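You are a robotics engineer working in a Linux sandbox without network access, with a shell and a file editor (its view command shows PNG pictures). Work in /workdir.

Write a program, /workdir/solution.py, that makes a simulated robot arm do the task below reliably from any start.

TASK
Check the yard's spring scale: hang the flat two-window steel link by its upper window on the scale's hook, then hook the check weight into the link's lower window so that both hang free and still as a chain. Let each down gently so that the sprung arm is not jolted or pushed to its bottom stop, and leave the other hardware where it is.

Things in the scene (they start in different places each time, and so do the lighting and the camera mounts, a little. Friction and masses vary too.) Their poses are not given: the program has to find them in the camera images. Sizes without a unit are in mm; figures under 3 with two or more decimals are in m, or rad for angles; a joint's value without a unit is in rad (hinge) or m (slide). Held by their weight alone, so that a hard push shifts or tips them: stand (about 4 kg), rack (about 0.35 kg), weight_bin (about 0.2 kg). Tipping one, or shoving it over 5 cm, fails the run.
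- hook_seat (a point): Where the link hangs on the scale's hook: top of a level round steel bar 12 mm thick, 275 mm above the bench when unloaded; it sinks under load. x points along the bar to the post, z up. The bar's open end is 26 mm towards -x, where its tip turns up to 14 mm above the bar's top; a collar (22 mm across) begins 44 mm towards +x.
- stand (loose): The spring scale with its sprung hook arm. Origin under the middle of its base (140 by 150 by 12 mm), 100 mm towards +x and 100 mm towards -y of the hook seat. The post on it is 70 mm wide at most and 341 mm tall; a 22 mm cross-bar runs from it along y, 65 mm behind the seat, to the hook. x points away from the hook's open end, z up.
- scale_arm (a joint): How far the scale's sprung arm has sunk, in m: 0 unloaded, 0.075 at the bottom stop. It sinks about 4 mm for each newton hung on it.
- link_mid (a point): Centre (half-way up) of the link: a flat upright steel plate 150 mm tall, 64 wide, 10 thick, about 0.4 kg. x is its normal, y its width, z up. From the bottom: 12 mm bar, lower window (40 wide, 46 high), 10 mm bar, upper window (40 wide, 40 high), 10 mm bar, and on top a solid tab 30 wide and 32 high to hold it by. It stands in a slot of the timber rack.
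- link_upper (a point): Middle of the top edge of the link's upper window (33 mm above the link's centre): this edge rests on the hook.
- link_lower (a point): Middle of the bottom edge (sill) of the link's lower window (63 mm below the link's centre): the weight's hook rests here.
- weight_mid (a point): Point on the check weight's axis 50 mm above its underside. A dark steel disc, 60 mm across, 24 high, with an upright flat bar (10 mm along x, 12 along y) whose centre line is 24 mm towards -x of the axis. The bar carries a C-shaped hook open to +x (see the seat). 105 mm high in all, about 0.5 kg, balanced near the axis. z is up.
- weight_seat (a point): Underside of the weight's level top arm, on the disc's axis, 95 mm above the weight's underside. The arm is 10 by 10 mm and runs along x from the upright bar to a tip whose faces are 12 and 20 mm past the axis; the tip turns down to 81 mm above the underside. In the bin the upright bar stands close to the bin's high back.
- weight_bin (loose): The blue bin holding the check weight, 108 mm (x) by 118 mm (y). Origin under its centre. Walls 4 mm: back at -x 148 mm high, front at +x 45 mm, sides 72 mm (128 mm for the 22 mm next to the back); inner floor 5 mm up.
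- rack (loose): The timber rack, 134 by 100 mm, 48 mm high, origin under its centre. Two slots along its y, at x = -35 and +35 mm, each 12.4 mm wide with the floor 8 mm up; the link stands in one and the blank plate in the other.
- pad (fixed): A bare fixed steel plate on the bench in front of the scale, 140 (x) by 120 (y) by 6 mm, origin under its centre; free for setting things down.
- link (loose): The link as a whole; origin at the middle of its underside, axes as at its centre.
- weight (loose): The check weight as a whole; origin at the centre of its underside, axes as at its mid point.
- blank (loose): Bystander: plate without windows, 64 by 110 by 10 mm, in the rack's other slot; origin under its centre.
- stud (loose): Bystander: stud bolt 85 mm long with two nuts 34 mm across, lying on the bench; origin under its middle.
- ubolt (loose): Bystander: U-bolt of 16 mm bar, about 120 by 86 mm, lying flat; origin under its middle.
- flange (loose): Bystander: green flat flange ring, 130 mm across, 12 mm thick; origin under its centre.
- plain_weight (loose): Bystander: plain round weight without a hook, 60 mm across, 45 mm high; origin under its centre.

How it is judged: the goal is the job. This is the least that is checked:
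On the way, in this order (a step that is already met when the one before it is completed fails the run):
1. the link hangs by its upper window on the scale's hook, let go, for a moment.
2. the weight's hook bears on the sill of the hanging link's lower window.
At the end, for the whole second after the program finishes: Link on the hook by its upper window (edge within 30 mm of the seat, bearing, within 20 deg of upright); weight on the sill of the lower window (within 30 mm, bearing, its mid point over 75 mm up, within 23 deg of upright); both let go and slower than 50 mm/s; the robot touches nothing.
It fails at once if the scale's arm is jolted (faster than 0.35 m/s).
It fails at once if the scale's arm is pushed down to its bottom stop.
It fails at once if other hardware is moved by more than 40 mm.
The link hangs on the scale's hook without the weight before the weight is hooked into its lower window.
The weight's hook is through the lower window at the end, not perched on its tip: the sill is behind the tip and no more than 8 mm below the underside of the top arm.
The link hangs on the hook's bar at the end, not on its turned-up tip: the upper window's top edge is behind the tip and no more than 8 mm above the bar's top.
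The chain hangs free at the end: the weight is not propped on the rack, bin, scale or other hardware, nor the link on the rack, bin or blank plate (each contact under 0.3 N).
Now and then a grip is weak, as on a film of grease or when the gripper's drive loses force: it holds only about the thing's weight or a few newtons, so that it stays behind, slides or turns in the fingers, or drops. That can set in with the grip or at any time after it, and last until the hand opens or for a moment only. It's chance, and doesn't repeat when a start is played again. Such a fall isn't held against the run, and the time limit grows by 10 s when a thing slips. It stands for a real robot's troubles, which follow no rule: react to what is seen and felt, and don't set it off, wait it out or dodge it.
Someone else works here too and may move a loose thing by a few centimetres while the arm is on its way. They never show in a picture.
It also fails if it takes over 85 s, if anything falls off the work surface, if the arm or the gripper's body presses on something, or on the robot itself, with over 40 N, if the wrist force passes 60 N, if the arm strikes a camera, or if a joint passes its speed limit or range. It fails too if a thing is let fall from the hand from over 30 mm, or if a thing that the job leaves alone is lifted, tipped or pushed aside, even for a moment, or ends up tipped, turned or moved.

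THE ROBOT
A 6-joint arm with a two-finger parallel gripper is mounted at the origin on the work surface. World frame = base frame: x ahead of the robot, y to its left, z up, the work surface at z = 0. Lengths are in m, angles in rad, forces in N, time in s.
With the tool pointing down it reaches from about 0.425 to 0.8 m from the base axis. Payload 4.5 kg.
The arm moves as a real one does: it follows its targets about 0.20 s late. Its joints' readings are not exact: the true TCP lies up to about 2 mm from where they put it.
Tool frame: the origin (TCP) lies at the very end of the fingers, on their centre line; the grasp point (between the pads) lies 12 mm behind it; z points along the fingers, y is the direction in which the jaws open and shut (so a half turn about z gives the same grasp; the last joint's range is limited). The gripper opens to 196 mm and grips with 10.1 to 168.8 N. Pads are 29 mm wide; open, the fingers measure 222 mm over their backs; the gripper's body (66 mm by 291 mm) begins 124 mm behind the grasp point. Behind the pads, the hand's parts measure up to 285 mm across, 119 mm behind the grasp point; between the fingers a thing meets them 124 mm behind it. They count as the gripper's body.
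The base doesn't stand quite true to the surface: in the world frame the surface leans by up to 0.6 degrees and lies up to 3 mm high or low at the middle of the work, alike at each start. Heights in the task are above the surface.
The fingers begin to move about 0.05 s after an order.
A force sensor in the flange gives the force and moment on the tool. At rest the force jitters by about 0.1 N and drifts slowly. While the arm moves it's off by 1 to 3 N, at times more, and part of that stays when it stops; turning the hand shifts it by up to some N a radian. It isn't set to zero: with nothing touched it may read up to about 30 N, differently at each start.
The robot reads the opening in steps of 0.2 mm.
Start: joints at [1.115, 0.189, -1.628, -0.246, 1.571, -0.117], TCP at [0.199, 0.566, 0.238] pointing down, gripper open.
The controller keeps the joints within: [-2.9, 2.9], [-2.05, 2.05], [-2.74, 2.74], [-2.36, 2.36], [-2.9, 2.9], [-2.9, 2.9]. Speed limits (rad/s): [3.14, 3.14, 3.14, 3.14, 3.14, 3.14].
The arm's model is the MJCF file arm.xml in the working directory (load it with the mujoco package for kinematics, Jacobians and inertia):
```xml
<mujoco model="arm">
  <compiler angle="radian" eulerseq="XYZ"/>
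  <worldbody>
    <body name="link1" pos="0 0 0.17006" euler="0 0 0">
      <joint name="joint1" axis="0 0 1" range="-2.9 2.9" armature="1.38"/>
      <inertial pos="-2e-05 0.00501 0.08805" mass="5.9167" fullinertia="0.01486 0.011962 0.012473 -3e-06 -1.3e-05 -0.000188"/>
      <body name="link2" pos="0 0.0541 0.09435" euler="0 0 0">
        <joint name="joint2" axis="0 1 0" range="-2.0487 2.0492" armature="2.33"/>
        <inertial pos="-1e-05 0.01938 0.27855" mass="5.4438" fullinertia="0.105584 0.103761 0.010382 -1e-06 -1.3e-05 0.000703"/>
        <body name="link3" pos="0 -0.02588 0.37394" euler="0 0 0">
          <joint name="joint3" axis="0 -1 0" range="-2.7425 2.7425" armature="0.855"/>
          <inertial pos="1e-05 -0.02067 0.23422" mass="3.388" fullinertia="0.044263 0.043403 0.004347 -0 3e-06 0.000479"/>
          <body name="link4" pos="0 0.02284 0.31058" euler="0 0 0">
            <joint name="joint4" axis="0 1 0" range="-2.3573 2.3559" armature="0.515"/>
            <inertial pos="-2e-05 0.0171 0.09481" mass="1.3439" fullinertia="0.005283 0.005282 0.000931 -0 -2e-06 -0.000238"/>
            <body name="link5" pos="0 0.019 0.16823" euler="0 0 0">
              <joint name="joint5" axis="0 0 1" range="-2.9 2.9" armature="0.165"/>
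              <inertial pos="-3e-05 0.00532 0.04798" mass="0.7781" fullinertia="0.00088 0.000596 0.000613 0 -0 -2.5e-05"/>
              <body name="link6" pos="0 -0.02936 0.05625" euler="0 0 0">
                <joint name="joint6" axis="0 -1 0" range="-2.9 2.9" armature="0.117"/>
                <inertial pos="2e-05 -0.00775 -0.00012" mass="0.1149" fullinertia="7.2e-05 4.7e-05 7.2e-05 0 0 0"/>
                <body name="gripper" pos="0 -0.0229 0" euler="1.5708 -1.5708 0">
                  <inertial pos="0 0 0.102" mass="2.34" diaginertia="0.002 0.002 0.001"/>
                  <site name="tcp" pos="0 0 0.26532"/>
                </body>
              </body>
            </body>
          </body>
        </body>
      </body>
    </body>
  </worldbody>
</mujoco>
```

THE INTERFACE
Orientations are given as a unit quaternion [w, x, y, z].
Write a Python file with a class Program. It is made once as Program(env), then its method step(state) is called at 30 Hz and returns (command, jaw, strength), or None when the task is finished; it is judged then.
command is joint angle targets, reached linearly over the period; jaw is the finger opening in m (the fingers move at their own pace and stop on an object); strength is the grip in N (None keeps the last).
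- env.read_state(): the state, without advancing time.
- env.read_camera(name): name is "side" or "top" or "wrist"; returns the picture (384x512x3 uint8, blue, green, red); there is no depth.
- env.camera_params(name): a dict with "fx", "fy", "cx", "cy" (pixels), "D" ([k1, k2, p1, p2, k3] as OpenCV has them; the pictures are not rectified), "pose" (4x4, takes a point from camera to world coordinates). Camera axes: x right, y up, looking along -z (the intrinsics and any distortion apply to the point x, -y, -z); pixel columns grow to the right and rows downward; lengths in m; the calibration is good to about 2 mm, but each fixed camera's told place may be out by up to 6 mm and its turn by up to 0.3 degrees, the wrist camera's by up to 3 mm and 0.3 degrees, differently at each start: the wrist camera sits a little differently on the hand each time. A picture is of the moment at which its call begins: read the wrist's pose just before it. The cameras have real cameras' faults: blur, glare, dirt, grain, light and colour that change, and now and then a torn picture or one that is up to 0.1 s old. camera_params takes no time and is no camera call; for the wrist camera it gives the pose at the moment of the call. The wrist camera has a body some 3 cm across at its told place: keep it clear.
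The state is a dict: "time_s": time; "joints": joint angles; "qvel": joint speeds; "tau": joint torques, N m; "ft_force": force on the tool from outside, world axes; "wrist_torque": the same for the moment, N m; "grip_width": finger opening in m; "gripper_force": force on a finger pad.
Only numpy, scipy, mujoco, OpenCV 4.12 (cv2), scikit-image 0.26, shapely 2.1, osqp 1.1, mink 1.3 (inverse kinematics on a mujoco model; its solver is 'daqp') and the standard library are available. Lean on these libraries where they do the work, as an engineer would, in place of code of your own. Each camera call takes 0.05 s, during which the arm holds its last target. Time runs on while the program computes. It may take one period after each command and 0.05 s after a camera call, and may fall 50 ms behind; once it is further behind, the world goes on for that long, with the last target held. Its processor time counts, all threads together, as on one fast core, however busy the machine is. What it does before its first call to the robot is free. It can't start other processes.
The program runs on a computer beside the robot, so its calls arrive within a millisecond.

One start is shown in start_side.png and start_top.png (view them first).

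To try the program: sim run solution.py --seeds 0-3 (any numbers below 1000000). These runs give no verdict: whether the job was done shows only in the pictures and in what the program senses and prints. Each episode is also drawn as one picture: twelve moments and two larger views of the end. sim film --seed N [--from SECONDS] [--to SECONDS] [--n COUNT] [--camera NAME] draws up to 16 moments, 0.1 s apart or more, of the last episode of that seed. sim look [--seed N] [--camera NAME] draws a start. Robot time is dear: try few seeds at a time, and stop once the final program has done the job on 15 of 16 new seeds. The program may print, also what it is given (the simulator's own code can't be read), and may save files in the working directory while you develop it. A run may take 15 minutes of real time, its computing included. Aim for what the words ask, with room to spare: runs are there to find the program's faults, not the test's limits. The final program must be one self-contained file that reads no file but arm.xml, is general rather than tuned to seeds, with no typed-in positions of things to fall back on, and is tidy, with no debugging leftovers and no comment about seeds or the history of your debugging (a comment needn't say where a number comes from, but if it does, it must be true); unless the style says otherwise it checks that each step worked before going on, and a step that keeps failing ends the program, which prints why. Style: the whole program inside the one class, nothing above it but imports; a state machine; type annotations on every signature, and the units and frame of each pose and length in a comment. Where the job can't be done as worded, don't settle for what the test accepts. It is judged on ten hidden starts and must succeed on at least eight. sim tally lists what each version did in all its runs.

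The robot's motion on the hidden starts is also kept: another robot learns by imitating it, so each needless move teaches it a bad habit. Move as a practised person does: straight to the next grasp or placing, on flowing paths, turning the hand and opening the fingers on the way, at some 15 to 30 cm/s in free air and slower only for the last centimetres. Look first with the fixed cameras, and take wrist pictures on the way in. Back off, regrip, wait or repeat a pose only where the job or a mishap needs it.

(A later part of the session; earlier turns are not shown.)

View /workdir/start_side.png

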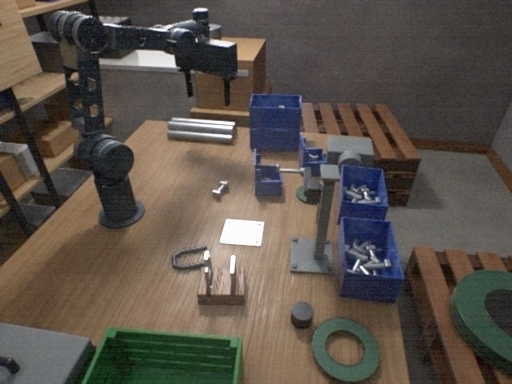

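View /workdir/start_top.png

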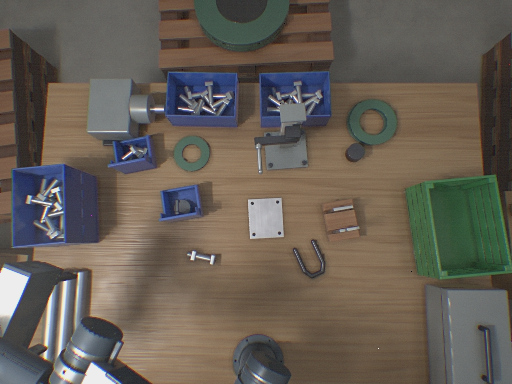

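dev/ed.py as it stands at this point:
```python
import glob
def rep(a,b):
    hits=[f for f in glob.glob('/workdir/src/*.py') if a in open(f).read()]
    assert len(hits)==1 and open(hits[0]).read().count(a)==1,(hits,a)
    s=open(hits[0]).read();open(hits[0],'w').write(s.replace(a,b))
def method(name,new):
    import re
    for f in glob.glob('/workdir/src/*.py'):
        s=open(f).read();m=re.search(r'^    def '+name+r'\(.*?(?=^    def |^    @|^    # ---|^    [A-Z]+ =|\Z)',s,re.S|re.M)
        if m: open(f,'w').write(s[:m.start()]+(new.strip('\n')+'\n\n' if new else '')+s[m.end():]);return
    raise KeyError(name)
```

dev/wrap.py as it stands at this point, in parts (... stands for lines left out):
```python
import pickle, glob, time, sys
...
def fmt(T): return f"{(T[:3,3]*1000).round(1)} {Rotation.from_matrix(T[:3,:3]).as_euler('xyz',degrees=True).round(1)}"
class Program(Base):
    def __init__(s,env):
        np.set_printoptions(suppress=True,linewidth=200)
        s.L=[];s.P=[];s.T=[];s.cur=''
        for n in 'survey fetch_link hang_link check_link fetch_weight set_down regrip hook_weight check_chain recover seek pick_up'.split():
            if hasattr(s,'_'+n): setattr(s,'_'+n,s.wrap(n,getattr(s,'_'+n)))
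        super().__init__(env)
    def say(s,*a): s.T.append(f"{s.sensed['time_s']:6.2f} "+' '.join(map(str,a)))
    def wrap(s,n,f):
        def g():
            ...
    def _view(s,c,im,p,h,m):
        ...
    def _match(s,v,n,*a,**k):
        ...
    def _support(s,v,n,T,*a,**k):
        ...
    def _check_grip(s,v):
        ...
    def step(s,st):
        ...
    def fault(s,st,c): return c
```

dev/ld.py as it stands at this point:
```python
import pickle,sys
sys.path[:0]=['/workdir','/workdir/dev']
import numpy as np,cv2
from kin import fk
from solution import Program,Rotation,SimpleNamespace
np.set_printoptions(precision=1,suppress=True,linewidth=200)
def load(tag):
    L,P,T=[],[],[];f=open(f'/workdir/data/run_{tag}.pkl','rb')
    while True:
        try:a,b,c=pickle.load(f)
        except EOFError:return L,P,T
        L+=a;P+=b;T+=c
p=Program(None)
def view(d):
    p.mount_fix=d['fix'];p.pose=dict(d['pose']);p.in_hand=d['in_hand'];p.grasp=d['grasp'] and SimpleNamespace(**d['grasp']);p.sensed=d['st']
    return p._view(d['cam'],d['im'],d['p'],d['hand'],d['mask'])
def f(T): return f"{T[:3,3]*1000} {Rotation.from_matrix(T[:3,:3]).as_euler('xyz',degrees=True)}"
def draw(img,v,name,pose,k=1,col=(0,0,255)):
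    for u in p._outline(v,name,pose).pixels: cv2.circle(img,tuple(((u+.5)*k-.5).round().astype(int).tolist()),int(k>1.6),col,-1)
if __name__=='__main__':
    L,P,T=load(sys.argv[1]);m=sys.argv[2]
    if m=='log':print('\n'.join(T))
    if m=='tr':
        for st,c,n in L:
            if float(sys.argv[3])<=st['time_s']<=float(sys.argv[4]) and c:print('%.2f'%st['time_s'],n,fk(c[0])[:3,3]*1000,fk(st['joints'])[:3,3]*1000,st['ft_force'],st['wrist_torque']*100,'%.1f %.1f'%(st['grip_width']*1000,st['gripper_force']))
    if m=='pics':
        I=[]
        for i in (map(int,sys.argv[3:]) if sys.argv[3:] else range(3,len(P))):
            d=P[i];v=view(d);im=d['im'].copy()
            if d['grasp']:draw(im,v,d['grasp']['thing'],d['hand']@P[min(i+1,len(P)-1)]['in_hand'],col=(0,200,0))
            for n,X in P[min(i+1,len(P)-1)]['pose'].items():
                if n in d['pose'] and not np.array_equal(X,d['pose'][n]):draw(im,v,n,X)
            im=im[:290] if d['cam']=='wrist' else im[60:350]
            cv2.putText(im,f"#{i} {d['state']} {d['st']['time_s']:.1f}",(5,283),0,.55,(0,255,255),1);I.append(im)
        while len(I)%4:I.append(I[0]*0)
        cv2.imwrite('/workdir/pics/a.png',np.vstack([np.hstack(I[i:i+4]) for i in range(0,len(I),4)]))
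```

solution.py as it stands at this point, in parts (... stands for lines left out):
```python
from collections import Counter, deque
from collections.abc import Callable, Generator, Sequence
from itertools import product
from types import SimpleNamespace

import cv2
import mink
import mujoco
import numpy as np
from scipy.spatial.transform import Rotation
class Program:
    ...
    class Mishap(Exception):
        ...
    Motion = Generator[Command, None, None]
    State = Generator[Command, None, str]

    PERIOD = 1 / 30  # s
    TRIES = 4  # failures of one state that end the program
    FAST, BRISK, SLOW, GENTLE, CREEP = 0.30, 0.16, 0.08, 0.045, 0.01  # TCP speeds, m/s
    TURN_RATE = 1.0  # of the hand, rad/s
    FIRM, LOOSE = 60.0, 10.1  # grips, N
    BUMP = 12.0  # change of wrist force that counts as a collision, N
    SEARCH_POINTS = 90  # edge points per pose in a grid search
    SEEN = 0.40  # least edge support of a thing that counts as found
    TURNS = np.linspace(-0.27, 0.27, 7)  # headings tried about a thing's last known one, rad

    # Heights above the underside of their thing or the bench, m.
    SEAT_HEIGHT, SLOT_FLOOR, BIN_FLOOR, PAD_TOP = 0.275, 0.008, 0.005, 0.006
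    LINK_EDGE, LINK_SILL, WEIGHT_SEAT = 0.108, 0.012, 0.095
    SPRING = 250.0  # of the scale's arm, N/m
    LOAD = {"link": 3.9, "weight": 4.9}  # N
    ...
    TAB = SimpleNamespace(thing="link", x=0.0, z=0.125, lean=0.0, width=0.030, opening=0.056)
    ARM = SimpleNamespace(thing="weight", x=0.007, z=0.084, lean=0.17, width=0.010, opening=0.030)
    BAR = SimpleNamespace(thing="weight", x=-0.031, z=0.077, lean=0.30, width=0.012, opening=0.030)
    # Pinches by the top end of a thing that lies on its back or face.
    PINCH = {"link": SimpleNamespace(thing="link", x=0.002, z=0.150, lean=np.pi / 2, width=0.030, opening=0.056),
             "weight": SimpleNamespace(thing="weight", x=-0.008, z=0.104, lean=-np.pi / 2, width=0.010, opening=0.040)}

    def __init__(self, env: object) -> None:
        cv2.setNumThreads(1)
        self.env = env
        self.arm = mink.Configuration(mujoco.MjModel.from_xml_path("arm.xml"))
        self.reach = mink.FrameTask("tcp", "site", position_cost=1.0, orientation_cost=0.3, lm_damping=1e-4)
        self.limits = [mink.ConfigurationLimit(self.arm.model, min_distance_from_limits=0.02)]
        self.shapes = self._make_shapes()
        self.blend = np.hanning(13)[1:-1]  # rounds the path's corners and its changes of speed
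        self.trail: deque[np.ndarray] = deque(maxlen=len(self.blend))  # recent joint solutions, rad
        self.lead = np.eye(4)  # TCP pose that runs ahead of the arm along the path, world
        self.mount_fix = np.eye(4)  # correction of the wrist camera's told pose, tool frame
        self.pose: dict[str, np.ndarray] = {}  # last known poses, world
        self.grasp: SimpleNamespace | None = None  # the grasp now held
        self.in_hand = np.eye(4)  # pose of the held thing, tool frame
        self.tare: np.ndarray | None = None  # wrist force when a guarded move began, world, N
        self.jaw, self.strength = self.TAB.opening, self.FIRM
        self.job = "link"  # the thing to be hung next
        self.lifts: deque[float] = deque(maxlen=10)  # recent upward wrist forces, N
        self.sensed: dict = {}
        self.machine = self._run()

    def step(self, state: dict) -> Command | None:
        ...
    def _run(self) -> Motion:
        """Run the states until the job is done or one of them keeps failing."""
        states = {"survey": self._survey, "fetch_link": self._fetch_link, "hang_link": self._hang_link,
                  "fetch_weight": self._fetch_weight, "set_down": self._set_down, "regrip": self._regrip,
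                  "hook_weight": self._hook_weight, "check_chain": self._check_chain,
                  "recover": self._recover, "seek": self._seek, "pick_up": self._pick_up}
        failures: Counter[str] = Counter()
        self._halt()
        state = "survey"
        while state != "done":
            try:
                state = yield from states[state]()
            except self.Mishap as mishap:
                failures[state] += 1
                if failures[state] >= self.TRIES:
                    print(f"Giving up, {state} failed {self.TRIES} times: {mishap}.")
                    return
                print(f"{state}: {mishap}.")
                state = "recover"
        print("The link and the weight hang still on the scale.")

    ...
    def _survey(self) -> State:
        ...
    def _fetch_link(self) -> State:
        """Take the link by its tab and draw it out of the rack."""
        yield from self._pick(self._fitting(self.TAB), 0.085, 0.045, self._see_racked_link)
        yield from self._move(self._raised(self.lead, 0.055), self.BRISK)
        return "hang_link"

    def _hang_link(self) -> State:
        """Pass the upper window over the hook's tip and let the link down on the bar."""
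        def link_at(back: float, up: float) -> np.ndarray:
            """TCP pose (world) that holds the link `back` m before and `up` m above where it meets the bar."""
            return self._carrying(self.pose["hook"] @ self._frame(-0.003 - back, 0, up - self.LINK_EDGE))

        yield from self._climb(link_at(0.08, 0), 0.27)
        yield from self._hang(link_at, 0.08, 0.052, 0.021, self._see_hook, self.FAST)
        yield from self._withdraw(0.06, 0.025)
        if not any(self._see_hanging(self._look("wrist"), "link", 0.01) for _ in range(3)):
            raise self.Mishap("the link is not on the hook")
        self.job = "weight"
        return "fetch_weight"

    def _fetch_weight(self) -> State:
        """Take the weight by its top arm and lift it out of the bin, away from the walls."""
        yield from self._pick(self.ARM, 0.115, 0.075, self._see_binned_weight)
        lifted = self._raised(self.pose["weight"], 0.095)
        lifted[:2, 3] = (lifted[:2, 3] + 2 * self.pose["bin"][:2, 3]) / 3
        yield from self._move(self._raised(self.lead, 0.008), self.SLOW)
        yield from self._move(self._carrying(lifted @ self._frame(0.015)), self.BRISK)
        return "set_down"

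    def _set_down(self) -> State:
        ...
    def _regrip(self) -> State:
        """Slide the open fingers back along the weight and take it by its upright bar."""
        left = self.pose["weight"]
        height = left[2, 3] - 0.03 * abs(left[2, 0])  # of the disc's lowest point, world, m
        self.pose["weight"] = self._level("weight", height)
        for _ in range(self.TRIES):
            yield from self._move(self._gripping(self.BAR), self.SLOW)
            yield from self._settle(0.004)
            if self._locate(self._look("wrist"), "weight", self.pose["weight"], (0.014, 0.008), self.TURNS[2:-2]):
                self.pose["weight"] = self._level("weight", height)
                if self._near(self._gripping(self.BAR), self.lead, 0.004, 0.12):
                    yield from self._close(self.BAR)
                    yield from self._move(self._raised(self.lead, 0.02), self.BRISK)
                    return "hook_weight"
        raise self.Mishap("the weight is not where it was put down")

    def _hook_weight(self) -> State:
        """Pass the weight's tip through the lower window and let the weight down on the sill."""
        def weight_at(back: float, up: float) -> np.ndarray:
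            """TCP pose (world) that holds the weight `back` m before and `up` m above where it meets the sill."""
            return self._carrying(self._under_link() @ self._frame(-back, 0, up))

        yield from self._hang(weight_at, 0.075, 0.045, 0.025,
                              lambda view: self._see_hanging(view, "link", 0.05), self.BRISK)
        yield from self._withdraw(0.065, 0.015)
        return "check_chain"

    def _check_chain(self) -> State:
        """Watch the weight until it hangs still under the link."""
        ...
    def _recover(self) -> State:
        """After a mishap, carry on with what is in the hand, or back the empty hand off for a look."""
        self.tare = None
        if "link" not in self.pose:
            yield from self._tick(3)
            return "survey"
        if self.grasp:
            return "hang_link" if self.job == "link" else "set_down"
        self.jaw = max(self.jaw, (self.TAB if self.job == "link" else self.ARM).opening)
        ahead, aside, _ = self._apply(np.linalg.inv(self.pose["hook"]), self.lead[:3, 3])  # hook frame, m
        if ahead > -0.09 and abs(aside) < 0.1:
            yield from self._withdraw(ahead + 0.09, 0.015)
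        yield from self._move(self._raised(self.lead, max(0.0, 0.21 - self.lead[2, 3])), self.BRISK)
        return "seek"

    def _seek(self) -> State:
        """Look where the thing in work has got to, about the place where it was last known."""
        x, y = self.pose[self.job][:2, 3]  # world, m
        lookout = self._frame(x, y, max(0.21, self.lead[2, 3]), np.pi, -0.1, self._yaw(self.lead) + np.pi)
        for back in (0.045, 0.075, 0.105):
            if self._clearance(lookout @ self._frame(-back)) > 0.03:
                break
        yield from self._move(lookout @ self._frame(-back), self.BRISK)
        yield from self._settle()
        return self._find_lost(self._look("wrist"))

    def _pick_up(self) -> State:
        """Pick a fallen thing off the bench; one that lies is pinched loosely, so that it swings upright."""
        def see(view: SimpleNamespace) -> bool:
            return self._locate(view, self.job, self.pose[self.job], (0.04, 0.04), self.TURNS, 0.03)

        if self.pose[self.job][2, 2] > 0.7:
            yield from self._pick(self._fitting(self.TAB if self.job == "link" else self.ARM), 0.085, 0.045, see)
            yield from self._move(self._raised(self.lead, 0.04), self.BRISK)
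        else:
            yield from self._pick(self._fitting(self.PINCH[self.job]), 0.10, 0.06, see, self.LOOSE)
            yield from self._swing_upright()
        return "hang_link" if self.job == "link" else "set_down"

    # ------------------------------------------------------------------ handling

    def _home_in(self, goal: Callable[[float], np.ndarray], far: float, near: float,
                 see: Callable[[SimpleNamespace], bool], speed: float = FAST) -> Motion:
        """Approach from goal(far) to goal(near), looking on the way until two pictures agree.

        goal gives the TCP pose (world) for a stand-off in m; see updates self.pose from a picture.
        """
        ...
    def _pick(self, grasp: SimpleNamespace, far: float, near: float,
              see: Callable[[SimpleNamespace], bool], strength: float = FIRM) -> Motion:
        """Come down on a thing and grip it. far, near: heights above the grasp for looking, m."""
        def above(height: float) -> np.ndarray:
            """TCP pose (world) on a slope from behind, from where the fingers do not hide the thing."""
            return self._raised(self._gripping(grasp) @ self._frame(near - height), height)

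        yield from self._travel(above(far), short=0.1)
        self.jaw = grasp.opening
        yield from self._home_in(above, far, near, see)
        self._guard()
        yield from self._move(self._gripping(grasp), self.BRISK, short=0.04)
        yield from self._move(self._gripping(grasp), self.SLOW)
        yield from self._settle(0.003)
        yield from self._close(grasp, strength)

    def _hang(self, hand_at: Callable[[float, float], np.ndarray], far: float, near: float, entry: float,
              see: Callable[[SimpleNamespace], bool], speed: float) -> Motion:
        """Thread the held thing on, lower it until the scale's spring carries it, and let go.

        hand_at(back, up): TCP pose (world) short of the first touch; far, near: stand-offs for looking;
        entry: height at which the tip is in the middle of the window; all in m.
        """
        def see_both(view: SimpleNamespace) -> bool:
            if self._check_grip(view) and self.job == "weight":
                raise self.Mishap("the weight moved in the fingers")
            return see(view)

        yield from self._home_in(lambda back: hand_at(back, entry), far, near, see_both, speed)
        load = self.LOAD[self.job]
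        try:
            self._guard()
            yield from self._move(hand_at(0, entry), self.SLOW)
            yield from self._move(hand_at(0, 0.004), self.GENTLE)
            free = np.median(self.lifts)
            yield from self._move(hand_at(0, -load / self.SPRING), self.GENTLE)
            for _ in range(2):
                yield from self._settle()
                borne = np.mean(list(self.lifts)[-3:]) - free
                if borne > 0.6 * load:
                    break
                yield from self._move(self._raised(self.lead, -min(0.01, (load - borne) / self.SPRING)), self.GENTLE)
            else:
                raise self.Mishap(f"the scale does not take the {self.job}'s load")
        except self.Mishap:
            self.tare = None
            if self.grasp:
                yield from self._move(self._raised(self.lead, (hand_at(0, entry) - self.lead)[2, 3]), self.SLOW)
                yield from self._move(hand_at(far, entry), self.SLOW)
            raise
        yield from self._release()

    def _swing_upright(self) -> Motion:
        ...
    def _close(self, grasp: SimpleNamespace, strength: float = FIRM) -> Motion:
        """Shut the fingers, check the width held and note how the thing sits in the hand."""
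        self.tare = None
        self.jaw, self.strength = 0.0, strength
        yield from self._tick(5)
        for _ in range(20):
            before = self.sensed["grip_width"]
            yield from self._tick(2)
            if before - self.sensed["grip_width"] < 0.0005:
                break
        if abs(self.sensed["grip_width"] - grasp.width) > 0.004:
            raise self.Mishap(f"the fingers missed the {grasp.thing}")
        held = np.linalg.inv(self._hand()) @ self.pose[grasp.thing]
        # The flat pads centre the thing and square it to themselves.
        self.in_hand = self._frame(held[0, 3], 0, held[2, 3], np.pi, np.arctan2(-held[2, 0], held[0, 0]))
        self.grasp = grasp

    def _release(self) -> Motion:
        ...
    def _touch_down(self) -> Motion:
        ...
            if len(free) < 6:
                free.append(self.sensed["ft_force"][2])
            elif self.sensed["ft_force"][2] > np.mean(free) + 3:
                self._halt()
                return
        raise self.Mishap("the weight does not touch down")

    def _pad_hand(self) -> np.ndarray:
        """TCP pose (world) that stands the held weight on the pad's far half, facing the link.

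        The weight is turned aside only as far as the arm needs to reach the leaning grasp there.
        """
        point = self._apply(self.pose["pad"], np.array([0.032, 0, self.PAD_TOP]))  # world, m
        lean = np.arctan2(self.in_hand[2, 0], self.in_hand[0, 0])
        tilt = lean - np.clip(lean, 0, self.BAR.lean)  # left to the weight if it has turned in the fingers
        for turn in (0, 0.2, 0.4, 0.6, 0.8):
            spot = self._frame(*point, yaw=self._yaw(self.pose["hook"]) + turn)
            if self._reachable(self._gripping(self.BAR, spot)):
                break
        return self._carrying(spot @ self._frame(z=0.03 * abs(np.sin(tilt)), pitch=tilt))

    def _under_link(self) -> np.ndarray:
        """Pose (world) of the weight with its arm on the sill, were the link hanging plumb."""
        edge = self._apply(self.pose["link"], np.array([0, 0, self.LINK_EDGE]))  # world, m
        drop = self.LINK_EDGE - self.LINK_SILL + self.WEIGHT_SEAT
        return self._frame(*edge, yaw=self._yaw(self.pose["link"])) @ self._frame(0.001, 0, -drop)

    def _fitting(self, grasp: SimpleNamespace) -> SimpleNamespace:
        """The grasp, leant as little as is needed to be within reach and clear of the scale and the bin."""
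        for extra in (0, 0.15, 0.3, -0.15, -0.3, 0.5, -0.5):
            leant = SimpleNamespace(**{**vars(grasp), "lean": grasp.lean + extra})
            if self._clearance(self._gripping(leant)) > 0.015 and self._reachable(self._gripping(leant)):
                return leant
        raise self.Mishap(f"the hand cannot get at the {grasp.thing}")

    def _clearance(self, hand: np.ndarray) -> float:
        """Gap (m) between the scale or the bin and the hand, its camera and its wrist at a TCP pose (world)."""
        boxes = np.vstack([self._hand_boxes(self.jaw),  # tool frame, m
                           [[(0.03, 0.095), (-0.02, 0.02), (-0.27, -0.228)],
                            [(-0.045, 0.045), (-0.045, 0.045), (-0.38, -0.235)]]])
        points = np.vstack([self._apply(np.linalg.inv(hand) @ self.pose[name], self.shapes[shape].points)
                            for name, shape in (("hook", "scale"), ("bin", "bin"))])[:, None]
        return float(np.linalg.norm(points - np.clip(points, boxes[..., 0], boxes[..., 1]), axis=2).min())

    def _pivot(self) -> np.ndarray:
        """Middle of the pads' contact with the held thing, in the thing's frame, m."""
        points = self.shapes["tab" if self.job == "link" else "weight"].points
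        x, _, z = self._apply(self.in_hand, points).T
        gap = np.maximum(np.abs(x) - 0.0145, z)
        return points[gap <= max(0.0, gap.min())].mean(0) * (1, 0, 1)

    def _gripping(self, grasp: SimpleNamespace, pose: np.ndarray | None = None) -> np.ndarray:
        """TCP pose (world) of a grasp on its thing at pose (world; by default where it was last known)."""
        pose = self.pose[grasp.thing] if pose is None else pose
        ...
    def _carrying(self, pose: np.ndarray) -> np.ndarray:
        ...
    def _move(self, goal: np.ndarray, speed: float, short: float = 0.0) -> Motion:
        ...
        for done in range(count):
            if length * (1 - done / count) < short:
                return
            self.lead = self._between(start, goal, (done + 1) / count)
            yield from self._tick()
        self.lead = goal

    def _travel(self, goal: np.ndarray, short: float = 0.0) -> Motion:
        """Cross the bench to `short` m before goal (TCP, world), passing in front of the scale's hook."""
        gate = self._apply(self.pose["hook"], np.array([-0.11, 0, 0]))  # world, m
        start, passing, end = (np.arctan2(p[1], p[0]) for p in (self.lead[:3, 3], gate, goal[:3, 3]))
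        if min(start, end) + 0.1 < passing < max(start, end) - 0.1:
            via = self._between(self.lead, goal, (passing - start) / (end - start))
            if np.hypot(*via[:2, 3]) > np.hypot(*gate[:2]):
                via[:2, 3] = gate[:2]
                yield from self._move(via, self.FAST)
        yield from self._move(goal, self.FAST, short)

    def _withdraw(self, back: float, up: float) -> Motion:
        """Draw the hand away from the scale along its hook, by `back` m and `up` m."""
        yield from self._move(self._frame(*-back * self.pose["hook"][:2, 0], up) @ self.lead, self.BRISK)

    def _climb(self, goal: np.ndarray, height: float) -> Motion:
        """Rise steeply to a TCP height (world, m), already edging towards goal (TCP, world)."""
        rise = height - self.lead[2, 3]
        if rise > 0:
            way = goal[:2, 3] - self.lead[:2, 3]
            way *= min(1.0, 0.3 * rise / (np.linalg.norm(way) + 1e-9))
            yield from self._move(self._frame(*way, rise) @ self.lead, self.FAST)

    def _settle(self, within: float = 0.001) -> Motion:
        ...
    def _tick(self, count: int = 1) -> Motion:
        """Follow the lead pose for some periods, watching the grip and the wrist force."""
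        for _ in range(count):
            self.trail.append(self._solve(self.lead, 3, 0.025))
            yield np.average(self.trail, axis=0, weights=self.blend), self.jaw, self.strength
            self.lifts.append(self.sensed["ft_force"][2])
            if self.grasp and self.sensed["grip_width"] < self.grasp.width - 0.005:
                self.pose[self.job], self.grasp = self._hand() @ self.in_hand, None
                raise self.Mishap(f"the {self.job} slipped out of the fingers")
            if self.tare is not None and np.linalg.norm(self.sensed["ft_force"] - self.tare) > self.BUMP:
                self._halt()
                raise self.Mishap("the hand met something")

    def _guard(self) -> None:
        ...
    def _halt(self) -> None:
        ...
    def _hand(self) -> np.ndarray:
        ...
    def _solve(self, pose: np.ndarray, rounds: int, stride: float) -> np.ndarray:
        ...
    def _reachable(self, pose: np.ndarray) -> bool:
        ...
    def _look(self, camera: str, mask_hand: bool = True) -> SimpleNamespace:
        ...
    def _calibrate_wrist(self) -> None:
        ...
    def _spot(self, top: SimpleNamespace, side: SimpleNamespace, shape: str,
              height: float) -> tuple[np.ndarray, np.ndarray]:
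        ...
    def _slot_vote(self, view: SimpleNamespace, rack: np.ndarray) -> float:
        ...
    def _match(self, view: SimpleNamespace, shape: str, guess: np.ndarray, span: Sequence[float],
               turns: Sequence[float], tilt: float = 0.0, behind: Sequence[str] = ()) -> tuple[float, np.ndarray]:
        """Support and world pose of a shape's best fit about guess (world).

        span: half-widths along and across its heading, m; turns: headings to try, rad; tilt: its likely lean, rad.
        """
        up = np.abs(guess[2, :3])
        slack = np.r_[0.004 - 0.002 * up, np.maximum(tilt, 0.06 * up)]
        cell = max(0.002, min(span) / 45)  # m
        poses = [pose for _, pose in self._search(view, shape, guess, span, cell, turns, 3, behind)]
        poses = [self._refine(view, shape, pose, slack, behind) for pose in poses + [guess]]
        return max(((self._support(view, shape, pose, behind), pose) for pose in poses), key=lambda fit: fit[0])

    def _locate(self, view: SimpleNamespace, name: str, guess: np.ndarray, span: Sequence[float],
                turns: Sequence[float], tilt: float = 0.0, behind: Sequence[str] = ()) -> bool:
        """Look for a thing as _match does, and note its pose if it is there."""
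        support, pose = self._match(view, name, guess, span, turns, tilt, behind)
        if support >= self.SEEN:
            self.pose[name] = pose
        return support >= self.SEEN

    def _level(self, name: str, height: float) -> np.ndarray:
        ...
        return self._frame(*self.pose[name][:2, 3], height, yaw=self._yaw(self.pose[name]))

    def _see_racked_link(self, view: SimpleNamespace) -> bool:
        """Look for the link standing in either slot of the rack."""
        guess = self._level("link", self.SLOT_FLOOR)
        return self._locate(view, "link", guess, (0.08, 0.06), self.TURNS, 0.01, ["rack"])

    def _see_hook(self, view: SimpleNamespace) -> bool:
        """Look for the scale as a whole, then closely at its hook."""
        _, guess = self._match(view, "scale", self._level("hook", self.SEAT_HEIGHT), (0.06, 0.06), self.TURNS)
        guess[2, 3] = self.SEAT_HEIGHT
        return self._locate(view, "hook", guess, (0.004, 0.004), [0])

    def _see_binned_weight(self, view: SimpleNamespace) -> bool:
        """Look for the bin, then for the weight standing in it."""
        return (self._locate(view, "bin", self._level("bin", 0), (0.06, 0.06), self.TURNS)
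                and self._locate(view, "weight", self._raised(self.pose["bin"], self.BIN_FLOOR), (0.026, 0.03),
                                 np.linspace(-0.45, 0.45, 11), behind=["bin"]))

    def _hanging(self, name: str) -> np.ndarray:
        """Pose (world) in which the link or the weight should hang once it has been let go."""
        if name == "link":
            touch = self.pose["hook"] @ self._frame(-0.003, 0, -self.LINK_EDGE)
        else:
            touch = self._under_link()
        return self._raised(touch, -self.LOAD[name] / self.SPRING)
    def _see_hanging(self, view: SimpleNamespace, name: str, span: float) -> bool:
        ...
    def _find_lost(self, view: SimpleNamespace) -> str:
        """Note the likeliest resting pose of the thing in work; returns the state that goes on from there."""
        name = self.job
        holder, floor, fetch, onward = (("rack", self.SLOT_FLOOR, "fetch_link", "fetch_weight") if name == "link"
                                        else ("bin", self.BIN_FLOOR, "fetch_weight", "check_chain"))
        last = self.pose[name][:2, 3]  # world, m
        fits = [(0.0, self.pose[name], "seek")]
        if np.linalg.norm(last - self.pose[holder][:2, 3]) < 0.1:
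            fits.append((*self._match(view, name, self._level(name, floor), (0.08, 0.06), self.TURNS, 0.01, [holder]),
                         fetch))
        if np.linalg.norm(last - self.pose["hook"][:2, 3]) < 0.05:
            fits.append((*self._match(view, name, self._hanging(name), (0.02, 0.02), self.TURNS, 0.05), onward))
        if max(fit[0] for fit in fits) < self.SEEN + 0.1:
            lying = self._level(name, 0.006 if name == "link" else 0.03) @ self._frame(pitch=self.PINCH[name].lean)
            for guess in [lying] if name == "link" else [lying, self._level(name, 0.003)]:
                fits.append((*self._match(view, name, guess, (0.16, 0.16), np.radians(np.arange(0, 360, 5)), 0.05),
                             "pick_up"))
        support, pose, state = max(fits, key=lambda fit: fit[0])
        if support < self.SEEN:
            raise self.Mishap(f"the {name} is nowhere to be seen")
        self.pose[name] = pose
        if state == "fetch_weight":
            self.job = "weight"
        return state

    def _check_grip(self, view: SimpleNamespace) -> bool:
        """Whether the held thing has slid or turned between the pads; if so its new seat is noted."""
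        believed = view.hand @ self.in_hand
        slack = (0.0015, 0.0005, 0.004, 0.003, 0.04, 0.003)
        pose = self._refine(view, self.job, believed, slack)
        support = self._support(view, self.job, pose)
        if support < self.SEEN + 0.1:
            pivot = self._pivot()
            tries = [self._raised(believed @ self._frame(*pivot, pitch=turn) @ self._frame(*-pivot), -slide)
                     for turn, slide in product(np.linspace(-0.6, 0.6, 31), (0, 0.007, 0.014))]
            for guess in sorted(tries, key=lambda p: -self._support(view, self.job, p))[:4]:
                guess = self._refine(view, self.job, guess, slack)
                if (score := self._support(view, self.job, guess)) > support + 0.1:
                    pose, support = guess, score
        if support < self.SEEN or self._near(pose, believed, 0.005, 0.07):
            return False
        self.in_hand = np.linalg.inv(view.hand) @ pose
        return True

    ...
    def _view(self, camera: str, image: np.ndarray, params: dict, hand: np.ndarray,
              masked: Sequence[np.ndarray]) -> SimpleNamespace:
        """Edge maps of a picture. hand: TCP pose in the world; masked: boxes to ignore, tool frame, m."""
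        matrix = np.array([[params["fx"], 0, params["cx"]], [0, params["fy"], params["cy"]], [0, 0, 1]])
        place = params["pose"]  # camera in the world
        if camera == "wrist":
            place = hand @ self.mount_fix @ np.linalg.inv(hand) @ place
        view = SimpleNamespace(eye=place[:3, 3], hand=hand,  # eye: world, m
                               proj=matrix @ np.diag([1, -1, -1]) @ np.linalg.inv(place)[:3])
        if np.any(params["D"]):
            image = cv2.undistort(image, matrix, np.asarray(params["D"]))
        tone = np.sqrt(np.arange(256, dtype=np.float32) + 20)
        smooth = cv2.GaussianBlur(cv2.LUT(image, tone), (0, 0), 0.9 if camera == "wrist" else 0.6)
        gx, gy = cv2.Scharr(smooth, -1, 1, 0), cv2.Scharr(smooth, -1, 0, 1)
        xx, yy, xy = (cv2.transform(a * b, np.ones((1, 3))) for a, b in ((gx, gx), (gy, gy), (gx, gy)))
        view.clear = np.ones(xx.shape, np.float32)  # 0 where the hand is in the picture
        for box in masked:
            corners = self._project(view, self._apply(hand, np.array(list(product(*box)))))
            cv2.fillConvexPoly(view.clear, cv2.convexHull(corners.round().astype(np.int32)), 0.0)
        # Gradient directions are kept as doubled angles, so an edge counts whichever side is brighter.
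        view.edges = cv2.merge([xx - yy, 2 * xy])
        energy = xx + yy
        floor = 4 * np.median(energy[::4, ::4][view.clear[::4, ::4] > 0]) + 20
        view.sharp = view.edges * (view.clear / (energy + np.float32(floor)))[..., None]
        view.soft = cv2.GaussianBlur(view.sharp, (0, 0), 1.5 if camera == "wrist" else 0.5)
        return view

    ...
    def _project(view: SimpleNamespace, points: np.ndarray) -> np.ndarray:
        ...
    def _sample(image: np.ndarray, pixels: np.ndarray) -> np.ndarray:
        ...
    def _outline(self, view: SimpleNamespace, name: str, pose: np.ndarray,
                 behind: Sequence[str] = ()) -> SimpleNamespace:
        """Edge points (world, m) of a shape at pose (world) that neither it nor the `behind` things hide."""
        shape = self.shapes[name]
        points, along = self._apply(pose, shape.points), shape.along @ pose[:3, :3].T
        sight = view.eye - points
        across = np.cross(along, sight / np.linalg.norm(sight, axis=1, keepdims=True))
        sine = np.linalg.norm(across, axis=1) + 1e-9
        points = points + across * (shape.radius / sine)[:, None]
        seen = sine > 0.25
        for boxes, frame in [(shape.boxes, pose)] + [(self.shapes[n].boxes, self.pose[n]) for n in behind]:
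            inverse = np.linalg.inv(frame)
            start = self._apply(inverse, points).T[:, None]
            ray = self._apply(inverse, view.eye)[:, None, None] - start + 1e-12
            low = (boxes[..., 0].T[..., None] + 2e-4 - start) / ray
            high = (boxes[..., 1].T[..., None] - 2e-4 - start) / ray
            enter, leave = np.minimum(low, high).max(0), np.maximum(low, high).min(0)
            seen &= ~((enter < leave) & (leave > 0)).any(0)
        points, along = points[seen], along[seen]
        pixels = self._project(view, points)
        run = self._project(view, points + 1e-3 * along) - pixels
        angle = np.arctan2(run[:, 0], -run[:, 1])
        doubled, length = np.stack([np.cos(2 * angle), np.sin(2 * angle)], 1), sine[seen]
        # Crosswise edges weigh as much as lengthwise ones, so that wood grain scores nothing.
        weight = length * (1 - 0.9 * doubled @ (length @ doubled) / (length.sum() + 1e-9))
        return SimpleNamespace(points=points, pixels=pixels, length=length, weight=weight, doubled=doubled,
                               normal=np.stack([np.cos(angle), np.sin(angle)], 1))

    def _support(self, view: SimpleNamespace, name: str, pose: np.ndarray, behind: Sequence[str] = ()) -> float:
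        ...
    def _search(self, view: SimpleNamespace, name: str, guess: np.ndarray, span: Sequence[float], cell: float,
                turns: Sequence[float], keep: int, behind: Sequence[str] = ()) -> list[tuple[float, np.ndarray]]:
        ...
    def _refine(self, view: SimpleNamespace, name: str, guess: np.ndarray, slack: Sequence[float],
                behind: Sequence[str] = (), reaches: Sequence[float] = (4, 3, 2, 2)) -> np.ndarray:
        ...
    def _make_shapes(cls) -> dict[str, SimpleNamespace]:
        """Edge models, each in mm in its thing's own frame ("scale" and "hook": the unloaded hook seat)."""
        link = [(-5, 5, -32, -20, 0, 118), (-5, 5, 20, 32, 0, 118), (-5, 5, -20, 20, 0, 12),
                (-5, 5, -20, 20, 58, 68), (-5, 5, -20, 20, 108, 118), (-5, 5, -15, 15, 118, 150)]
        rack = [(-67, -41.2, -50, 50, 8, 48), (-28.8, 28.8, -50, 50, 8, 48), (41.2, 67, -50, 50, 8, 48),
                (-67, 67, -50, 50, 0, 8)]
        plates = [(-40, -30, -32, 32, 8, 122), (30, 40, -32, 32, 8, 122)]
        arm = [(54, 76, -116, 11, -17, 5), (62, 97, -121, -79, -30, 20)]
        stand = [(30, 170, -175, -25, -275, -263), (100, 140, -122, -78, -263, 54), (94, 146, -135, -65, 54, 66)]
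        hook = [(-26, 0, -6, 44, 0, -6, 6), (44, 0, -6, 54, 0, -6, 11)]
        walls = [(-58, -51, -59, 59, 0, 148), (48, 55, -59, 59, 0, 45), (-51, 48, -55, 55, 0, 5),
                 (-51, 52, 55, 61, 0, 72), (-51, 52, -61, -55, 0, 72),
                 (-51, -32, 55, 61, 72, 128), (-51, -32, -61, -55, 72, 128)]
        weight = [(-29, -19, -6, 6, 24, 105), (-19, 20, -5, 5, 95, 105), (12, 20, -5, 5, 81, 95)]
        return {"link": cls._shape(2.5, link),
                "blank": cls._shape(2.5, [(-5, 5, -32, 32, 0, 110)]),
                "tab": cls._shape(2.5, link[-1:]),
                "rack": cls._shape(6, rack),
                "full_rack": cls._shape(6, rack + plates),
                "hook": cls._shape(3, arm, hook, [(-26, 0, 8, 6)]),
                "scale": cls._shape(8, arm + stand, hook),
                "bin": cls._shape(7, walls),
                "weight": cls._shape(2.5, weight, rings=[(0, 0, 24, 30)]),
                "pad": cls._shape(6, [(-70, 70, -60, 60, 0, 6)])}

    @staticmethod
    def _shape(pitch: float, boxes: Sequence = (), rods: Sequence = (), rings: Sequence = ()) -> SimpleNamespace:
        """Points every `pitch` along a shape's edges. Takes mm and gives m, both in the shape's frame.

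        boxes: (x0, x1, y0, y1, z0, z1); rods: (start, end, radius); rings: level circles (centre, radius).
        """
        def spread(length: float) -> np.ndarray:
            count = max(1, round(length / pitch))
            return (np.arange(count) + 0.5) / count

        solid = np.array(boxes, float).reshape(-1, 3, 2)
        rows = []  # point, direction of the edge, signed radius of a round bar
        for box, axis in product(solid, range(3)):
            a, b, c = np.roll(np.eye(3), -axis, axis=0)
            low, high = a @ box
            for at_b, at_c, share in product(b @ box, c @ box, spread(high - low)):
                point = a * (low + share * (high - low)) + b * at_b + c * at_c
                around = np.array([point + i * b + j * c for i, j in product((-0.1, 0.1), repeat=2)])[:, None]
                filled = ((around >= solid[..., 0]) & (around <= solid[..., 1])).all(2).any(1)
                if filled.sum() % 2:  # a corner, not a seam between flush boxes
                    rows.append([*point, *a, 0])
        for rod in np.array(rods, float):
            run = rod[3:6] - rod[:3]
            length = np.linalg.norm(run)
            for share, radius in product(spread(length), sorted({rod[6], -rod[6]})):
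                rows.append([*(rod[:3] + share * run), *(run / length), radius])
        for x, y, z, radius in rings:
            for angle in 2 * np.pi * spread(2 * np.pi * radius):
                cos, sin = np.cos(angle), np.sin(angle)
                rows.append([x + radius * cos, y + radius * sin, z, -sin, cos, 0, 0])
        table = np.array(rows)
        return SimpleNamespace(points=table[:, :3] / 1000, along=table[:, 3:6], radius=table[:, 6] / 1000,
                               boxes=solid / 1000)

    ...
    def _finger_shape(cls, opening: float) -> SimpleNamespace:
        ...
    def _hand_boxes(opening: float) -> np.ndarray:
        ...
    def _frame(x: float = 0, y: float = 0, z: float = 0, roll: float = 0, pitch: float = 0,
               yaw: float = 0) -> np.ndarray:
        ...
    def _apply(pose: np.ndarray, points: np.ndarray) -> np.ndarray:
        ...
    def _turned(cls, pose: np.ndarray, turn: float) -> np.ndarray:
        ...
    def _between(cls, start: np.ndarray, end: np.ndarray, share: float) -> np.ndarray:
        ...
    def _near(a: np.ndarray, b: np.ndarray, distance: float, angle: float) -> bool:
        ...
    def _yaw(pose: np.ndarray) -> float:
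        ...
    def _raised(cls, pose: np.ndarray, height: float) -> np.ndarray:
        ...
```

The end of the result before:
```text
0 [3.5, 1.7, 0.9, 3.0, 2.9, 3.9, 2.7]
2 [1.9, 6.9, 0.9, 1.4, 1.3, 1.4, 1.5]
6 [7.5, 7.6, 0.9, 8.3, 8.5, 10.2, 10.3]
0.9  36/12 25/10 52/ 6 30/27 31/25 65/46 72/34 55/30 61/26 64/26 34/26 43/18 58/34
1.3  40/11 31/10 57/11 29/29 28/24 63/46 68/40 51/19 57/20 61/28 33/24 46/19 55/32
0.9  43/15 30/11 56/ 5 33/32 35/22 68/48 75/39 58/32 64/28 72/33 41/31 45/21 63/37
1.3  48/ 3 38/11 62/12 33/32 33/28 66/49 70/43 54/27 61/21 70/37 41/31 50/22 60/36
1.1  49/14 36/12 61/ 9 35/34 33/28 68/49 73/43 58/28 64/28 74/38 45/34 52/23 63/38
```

```bash
cd /workdir/dev; python - <<'E'
from ed import *
rep('''        smooth = cv2.GaussianBlur(cv2.LUT(image, tone), (0, 0), 0.9 if camera == "wrist" else 0.6)
''','''        blur, spread, grain, least = (1.1, 1.5, 1.5, 2) if camera == "wrist" else (0.6, 0.5, 4, 20)
        smooth = cv2.GaussianBlur(cv2.LUT(image, tone), (0, 0), blur)
''')
rep("floor = 4 * np.median(energy[::4, ::4][view.clear[::4, ::4] > 0]) + 20","floor = grain * np.median(energy[::4, ::4][view.clear[::4, ::4] > 0]) + least")
rep('''(0, 0), 1.5 if camera == "wrist" else 0.5)''',"(0, 0), spread)")
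rep('''    SEEN = 0.40  # least edge support of a thing that counts as found
''','''    SURE, SEEN, CONFIRMED = 0.55, 0.45, 0.28  # least edge support of a thing anywhere, nearby, and where last known
''')
rep('''        if support >= self.SEEN:
            self.pose[name] = pose
        return support >= self.SEEN
''','''        found = support >= (self.CONFIRMED if self._near(pose, self.pose[name], 0.008, 0.15) else self.SEEN)
        if found:
            self.pose[name] = pose
        return found
''')
rep("0.004 - 0.002 * up","0.004 - 0.0032 * up")
rep('''        seen = sine > 0.25
''','''        seen = (sine > 0.25) & (np.einsum("nfi,ni->nf", shape.faces, sight @ pose[:3, :3]).max(1) >= 0)
''')
rep('''rods: (start, end, radius); rings: level circles (centre, radius).''','''rods: (start, end, radius);
        rings: level rims (centre, radius, 1 for an upper or -1 for a lower one).''')
rep("# point, direction of the edge, signed radius of a round bar","# point, direction of the edge, signed radius of a rod, side of a rim")
rep("[*point, *a, 0]","[*point, *a, 0, 0]");rep("*(run / length), radius]","*(run / length), radius, 0]")
rep("for x, y, z, radius in rings","for x, y, z, radius, side in rings");rep("-sin, cos, 0, 0]","-sin, cos, 0, 0, side]")
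rep('''        return SimpleNamespace(points=table[:, :3] / 1000, along=table[:, 3:6], radius=table[:, 6] / 1000,
                               boxes=solid / 1000)''','''        along, side, up = table[:, 3:6], table[:, 7:], np.array([0, 0, 1])
        faces = np.stack([side * up, np.abs(side) * np.cross(along, up)], 1)  # normals of those that meet at a rim
        return SimpleNamespace(points=table[:, :3] / 1000, along=along, radius=table[:, 6] / 1000, faces=faces,
                               boxes=solid / 1000)''')
rep("[(-26, 0, 8, 6)]","[(-26, 0, 8, 6, 1)]")
rep("rings=[(0, 0, 24, 30)]","[(0, 0, 0, 0, 0, 24, 30)], [(0, 0, 24, 30, 1), (0, 0, 0, 30, -1)]")
method('_see_hook','''
    def _see_hook(self, view: SimpleNamespace) -> bool:
        """Look for the scale as a whole, then closely at its hook."""
        support, pose = self._match(view, "scale", self._level("hook", self.SEAT_HEIGHT), (0.06, 0.06), self.TURNS)
        if support >= self.SEEN:
            self.pose["hook"] = pose
        return self._locate(view, "hook", pose, (0.004, 0.004), [0]) or support >= self.SEEN

    def _has_sunk(self, view: SimpleNamespace, name: str, load: float) -> bool:
        """Whether the hook or the link sits lower than last known, as it must with `load` N more on it."""
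        before, after = (self._match(view, name, self._raised(self.pose[name], -sink), (0.002, 0.002), [0], 0.02)[0]
                         for sink in (0, load / self.SPRING))
        return after > max(before, self.CONFIRMED)
''')
rep('''self._see_hanging(self._look("wrist"), "link", 0.01) for''','''self._has_sunk(self._look("wrist"), "hook", self.LOAD["link"]) for''')
rep("if borne > 0.6 * load:","if borne > 0.35 * load:")
rep("near, 0.021" if False else "0.052, 0.021, self._see_hook","0.052, 0.0215, self._see_hook")
rep('''        yield from self._hang(weight_at, 0.075, 0.045, 0.025,
                              lambda view: self._see_hanging(view, "link", 0.05), self.BRISK)''','''        yield from self._move(weight_at(0.07, 0.025), self.BRISK, short=0.015)
        yield from self._hang(weight_at, 0.06, 0.04, 0.025,
                              lambda view: self._see_hanging(view, "link", 0.05), self.GENTLE)''')
rep("FIRM, LOOSE = 60.0, 10.1","HARD, FIRM, LOOSE = 150.0, 60.0, 10.1")
rep('''        self.tare: np''','''        self.way_up: list[np.ndarray] = []  # TCP poses from the last grasp up into free air, world
        self.tare: np''')
rep('''            if self.tare is not None and np''','''            if self.grasp and self.strength == self.FIRM and self.sensed["gripper_force"] < 0.5 * self.FIRM:
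                self.strength = self.HARD
                if self.tare is None and self._over_origin():
                    self._halt()
                    raise self.Mishap("the grip is weak")
            if self.tare is not None and np''')
rep('''        if self.grasp:
            return "hang_link" if self.job == "link" else "set_down"
''','''        if self.grasp and self.strength == self.HARD and self._over_origin():
            return "grip_again"
        if self.grasp:
            return "hang_link" if self.job == "link" else "set_down"
''')
rep('''"recover": self._recover, "seek"''','''"recover": self._recover, "grip_again": self._grip_again, "seek"''')
rep('''        ahead, aside, _ = self._apply(np.linalg.inv(self.pose["hook"]), self.lead[:3, 3])  # hook frame, m
        if ahead > -0.09 and abs(aside) < 0.1:
            yield from self._withdraw(ahead + 0.09, 0.015)
''','''        yield from self._leave_scale()
''')
rep('''    def _climb(''','''    def _leave_scale(self) -> Motion:
        """Draw the hand back if it is too close to the hook to rise."""
        ahead, aside, _ = self._apply(np.linalg.inv(self.pose["hook"]), self.lead[:3, 3])  # hook frame, m
        if ahead > -0.09 and abs(aside) < 0.15:
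            yield from self._withdraw(ahead + 0.09, 0.01)

    def _climb(''')
rep('''    def _seek(''','''    def _grip_again(self) -> State:
        """Put a weakly held thing back where it stood, open the fingers and take it anew."""
        grasp, way_up, stood = self.grasp, self.way_up, self.pose[self.job]
        self.strength, self.way_up = self.LOOSE, []
        yield from self._move(way_up[0], self.SLOW)
        yield from self._settle(0.002)
        yield from self._release()
        self.pose[self.job] = stood
        yield from self._close(grasp)
        return (yield from self._lift(*way_up[1:]))

    def _seek(''')
rep('''        self.strength, self.way_up = self.LOOSE, []
        yield from self._move(way_up[0], self.SLOW)
        yield from self._settle(0.002)
''','''        with suppress(self.Mishap):  # a thing that has slid touches down early
            self._guard()
            yield from self._move(way_up[0], self.SLOW)
            yield from self._tick(6)
            yield from self._settle(0.002)
        if not self.grasp:
            return "recover"
''')
rep("from itertools","from contextlib import suppress\nfrom itertools")
rep('''    def _hang(self''','''    def _lift(self, *way_up: np.ndarray) -> State:
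        """Raise the thing just gripped through TCP poses (world); returns the state that its grasp is for."""
        self.way_up = [self.lead, *way_up]
        for pose in way_up:
            yield from self._move(pose, self.BRISK)
        return self.grasp.then

    def _over_origin(self) -> bool:
        """Whether the hand is still right above the place where it took the thing."""
        return bool(self.way_up) and np.linalg.norm((self._hand() - self.way_up[0])[:2, 3]) < 0.005

    def _hang(self''')
rep('''        self.tare = None
        self.jaw, self.strength = 0.0, strength''','''        self.tare, self.way_up = None, []
        self.jaw, self.strength = 0.0, strength''')
rep('''        yield from self._move(self._raised(self.lead, 0.055), self.BRISK)
        return "hang_link"''','''        return (yield from self._lift(self._raised(self.lead, 0.055)))''')
rep('''        yield from self._move(self._raised(self.lead, 0.008), self.SLOW)
        yield from self._move(self._carrying(lifted @ self._frame(0.015)), self.BRISK)
        return "set_down"''','''        return (yield from self._lift(self._raised(self.lead, 0.015), self._carrying(lifted @ self._frame(0.01))))''')
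rep('''                    yield from self._move(self._raised(self.lead, 0.02), self.BRISK)
                    return "hook_weight"''','''                    return (yield from self._lift(self._raised(self.lead, 0.02)))''')
s=open('../src/1_main.py').read()
a=s.index("    # Grasps:");b=s.index("    def __init__")
s=s[:a]+'''    # Grasps: TCP x and z in the thing's frame (m), lean of the hand towards the thing's -x (rad), width held
    # and jaw opening for coming and going (m), and the state that follows.
    TAB = SimpleNamespace(x=0.0, z=0.125, lean=0.0, width=0.030, opening=0.056, then="hang_link")
    ARM = SimpleNamespace(x=0.007, z=0.084, lean=0.17, width=0.010, opening=0.030, then="set_down")
    BAR = SimpleNamespace(x=-0.031, z=0.077, lean=0.30, width=0.012, opening=0.030, then="hook_weight")
    # The same for a thing that has toppled: a pinch on its top end.
    PINCH = {"link": SimpleNamespace(x=0.002, z=0.150, lean=1.57, width=0.030, opening=0.056, then="hang_link"),
             "weight": SimpleNamespace(x=0.0, z=0.104, lean=-1.57, width=0.010, opening=0.040, then="set_down")}

'''+s[b:]
open('../src/1_main.py','w').write(s)
s=open('../src/2_moves.py').read().replace("grasp.thing","self.job");open('../src/2_moves.py','w').write(s)
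rep('''            return self._raised(self._gripping(grasp) @ self._frame(near - height), height)

        yield from self._travel(above(far), short=0.1)
        self.jaw = grasp.opening
        yield from self._home_in(above, far, near, see)
''','''            return self._gripping(grasp) @ self._frame(near - height, 0, -height)

        self.jaw = self.TAB.opening
        yield from self._travel(above(far))
        yield from self._home_in(above, far, near, see)
        self.jaw = grasp.opening
''')
rep("far, near: heights above the grasp for looking, m.","far, near: stand-offs for looking, along the fingers, m.")
rep("goal: np.ndarray, short: float = 0.0) -> Motion:\n        \"\"\"Cross the bench to `short` m before goal","goal: np.ndarray) -> Motion:\n        \"\"\"Cross the bench to goal")
rep("self._move(goal, self.FAST, short)","self._move(goal, self.FAST)")
rep("self.ARM, 0.115, 0.075","self.ARM, 0.12, 0.078")
rep("for back in (0.045, 0.075, 0.105):","for back in (0.05, 0.08, 0.11):")
rep("@ self._frame(-back)) > 0.03:","@ self._frame(-back)) > 0.04:")
method('_pick_up','''
    def _pick_up(self) -> State:
        """Pick a fallen thing off the bench; one that lies is pinched loosely, so that it swings upright."""
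        def see(view: SimpleNamespace) -> bool:
            return self._locate(view, self.job, self.pose[self.job], (0.04, 0.04), self.TURNS, 0.03)

        if self.pose[self.job][2, 2] < 0.9:
            yield from self._pick(self._fitting(self.PINCH[self.job]), 0.10, 0.06, see, self.LOOSE)
            yield from self._swing_upright()
        else:
            grasps = [self.TAB] if self.job == "link" else [self.BAR, self.ARM]
            yield from self._pick(self._fitting(*grasps), 0.085, 0.045, see)
            yield from self._lift(self._raised(self.lead, 0.02))
        yield from self._leave_scale()
        return self.grasp.then
''')
method('_fitting','''
    def _fitting(self, *grasps: SimpleNamespace) -> SimpleNamespace:
        """One of the grasps, leant as little further as is needed to be within reach and clear of things."""
        for extra, grasp in product((0, 0.15, 0.3, -0.15, -0.3, 0.5, -0.5), grasps):
            if grasp is self.BAR and extra:
                continue  # the hook and the arm's reach leave this lean no play
            leant = SimpleNamespace(**{**vars(grasp), "lean": grasp.lean + extra})
            hand = self._gripping(leant)
            if min(map(self._clearance, (hand, hand @ self._frame(z=-0.06)))) > 0.012 and self._reachable(hand):
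                return leant
        raise self.Mishap(f"the hand cannot get at the {self.job}")
''')
method('_clearance','''
    def _clearance(self, hand: np.ndarray) -> float:
        """Gap (m) between the tall things and the hand, its camera and its wrist at a TCP pose (world)."""
        boxes = np.vstack([self._hand_boxes(self.TAB.opening),  # tool frame, m
                           [[(0.03, 0.095), (-0.02, 0.02), (-0.27, -0.228)],
                            [(-0.045, 0.045), (-0.045, 0.045), (-0.38, -0.235)]]])
        points = self._apply(np.linalg.inv(hand), np.vstack(self._tall_things()))[:, None]
        return float(np.linalg.norm(points - np.clip(points, boxes[..., 0], boxes[..., 1]), axis=2).min())

    def _tall_things(self) -> list[np.ndarray]:
        """Edge points (world, m) of the scale, the bin and, once it hangs, the link."""
        things = [("hook", "scale"), ("bin", "bin")] + [("link", "link")] * (self.job == "weight")
        return [self._apply(self.pose[name], self.shapes[shape].points) for name, shape in things]
''')
method('_pad_hand','''
    def _pad_hand(self) -> np.ndarray:
        """TCP pose (world) that stands the held weight on the pad, as near the link and facing it as can be.

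        The hand has to stay clear of the hook, and the arm has to reach the leaning grasp there.
        """
        lean = np.arctan2(-self.in_hand[2, 0], self.in_hand[0, 0]) * -1
        tilt = lean - np.clip(lean, 0, self.BAR.lean)  # left to the weight if it has turned in the fingers
        for along, turn in product((0.032, 0.012, -0.01), (0, 0.2, 0.4, 0.6, 0.8, 1.0)):
            point = self._apply(self.pose["pad"], np.array([along, 0, self.PAD_TOP]))  # world, m
            spot = self._frame(*point, yaw=self._yaw(self.pose["hook"]) + turn)
            hand = self._carrying(spot @ self._frame(z=0.03 * abs(np.sin(tilt)), pitch=tilt))
            if self._clearance(hand) > 0.012 and self._reachable(self._gripping(self.BAR, spot)):
                return hand
        raise self.Mishap("there is no room to regrip the weight on the pad")
'''.replace("np.arctan2(-self.in_hand[2, 0], self.in_hand[0, 0]) * -1","np.arctan2(self.in_hand[2, 0], self.in_hand[0, 0])"))
rep('''        if max(fit[0] for fit in fits) < self.SEEN + 0.1:
            lying = self._level(name, 0.006 if name == "link" else 0.03) @ self._frame(pitch=self.PINCH[name].lean)
            for guess in [lying] if name == "link" else [lying, self._level(name, 0.003)]:
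                fits.append((*self._match(view, name, guess, (0.16, 0.16), np.radians(np.arange(0, 360, 5)), 0.05),
                             "pick_up"))
''','''        for height, pitch in self.RESTS[name]:
            if max(fit[0] for fit in fits) > self.SURE + 0.05:
                break
            guess = self._level(name, height) @ self._frame(pitch=pitch)
            support, pose = self._match(view, name, guess, (0.13, 0.13), np.radians(np.arange(0, 360, 6)), 0.05)
            if support > self.SURE:
                fits.append((support, pose, "pick_up"))
''')
rep('''    SPRING =''','''    # Ways in which a fallen thing comes to rest: height of its origin above the bench (m) and pitch (rad).
    RESTS = {"link": ((0.007, 1.57), (0.005, 1.38), (0.005, 1.18), (0.003, 0)), "weight": ((0.003, 0), (0.032, -1.57))}
    SPRING =''')
rep("min(span) / 45","min(span) / 36")
rep("        if support < self.SEEN + 0.1:\n","        if support < self.SURE:\n")
s=open('wrap.py').read().replace("recover seek","recover grip_again seek");open('wrap.py','w').write(s)
s=open('ld.py').read().replace("d['grasp']['thing']","'link' if d['grasp']['width']>.02 else 'weight'");open('ld.py','w').write(s)
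E
cd ..; cat src/*.py > solution.py; python - <<'E'
import sys;sys.path.insert(0,'dev')
from ld import *
for s,i in((0,10),(2,7),(6,8),(1,10)):
    v=view(load(s)[1][i]);print(s,[round(p._match(v,'hook',p._raised(p.pose['hook'],-k),(.002,.002),[0],.02)[0],2) for k in(0,.0156)],p._has_sunk(v,'hook',3.9))
for s,i in((0,31),(2,16),(1,20)):
    v=view(load(s)[1][i]);print(s,[round(p._match(v,'link',p._raised(p.pose['link'],-k),(.002,.002),[0],.02)[0],2) for k in(0,.0196)],p._see_hanging(v,'weight',.02),p._support(v,'weight',p.pose['weight']),f(p.pose['weight']))
for s,i in((6,13),(2,9),(0,15)):
    v=view(load(s)[1][i]);print(p._see_binned_weight(v),p._support(v,'weight',p.pose['weight'],['bin']),f(p.pose['weight']))
d=load(2)[1][10];print(np.arctan2(d['in_hand'][2,0],d['in_hand'][0,0]), f(d['hand']@d['in_hand']), f(d['hand']))
E
```

```text
0 [0.48, 0.68] True
2 [0.58, 0.73] True
6 [0.3, 0.57] True
1 [0.51, 0.7] True
0 [0.28, 0.58] True 0.5565095080566376 [652.6  -5.7  50.6] [ -0.1  -0.1 -14.2]
2 [0.37, 0.61] True 0.453140618469336 [634.   -5.1  49.2] [  0.5  -0.4 -11.2]
1 [0.28, 0.57] True 0.47025577533724083 [599.4  23.9  50.5] [-0.2  0.  10.5]
True 0.49519255876506996 [ 506.2 -310.8    5.3] [0. 0. 4.]
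True 0.7354228770760458 [ 477.3 -269.4    5.4] [ 0.   0.  -2.5]
True 0.7495392248685872 [ 496.7 -232.9    5.1] [ 0.   0.  -8.2]
0.17058252312198427 [530.9 -62.1  91.3] [ 0.1  0.1 -9. ] [538.3 -63.4 175.7] [-179.9   -9.6   -9. ]
```

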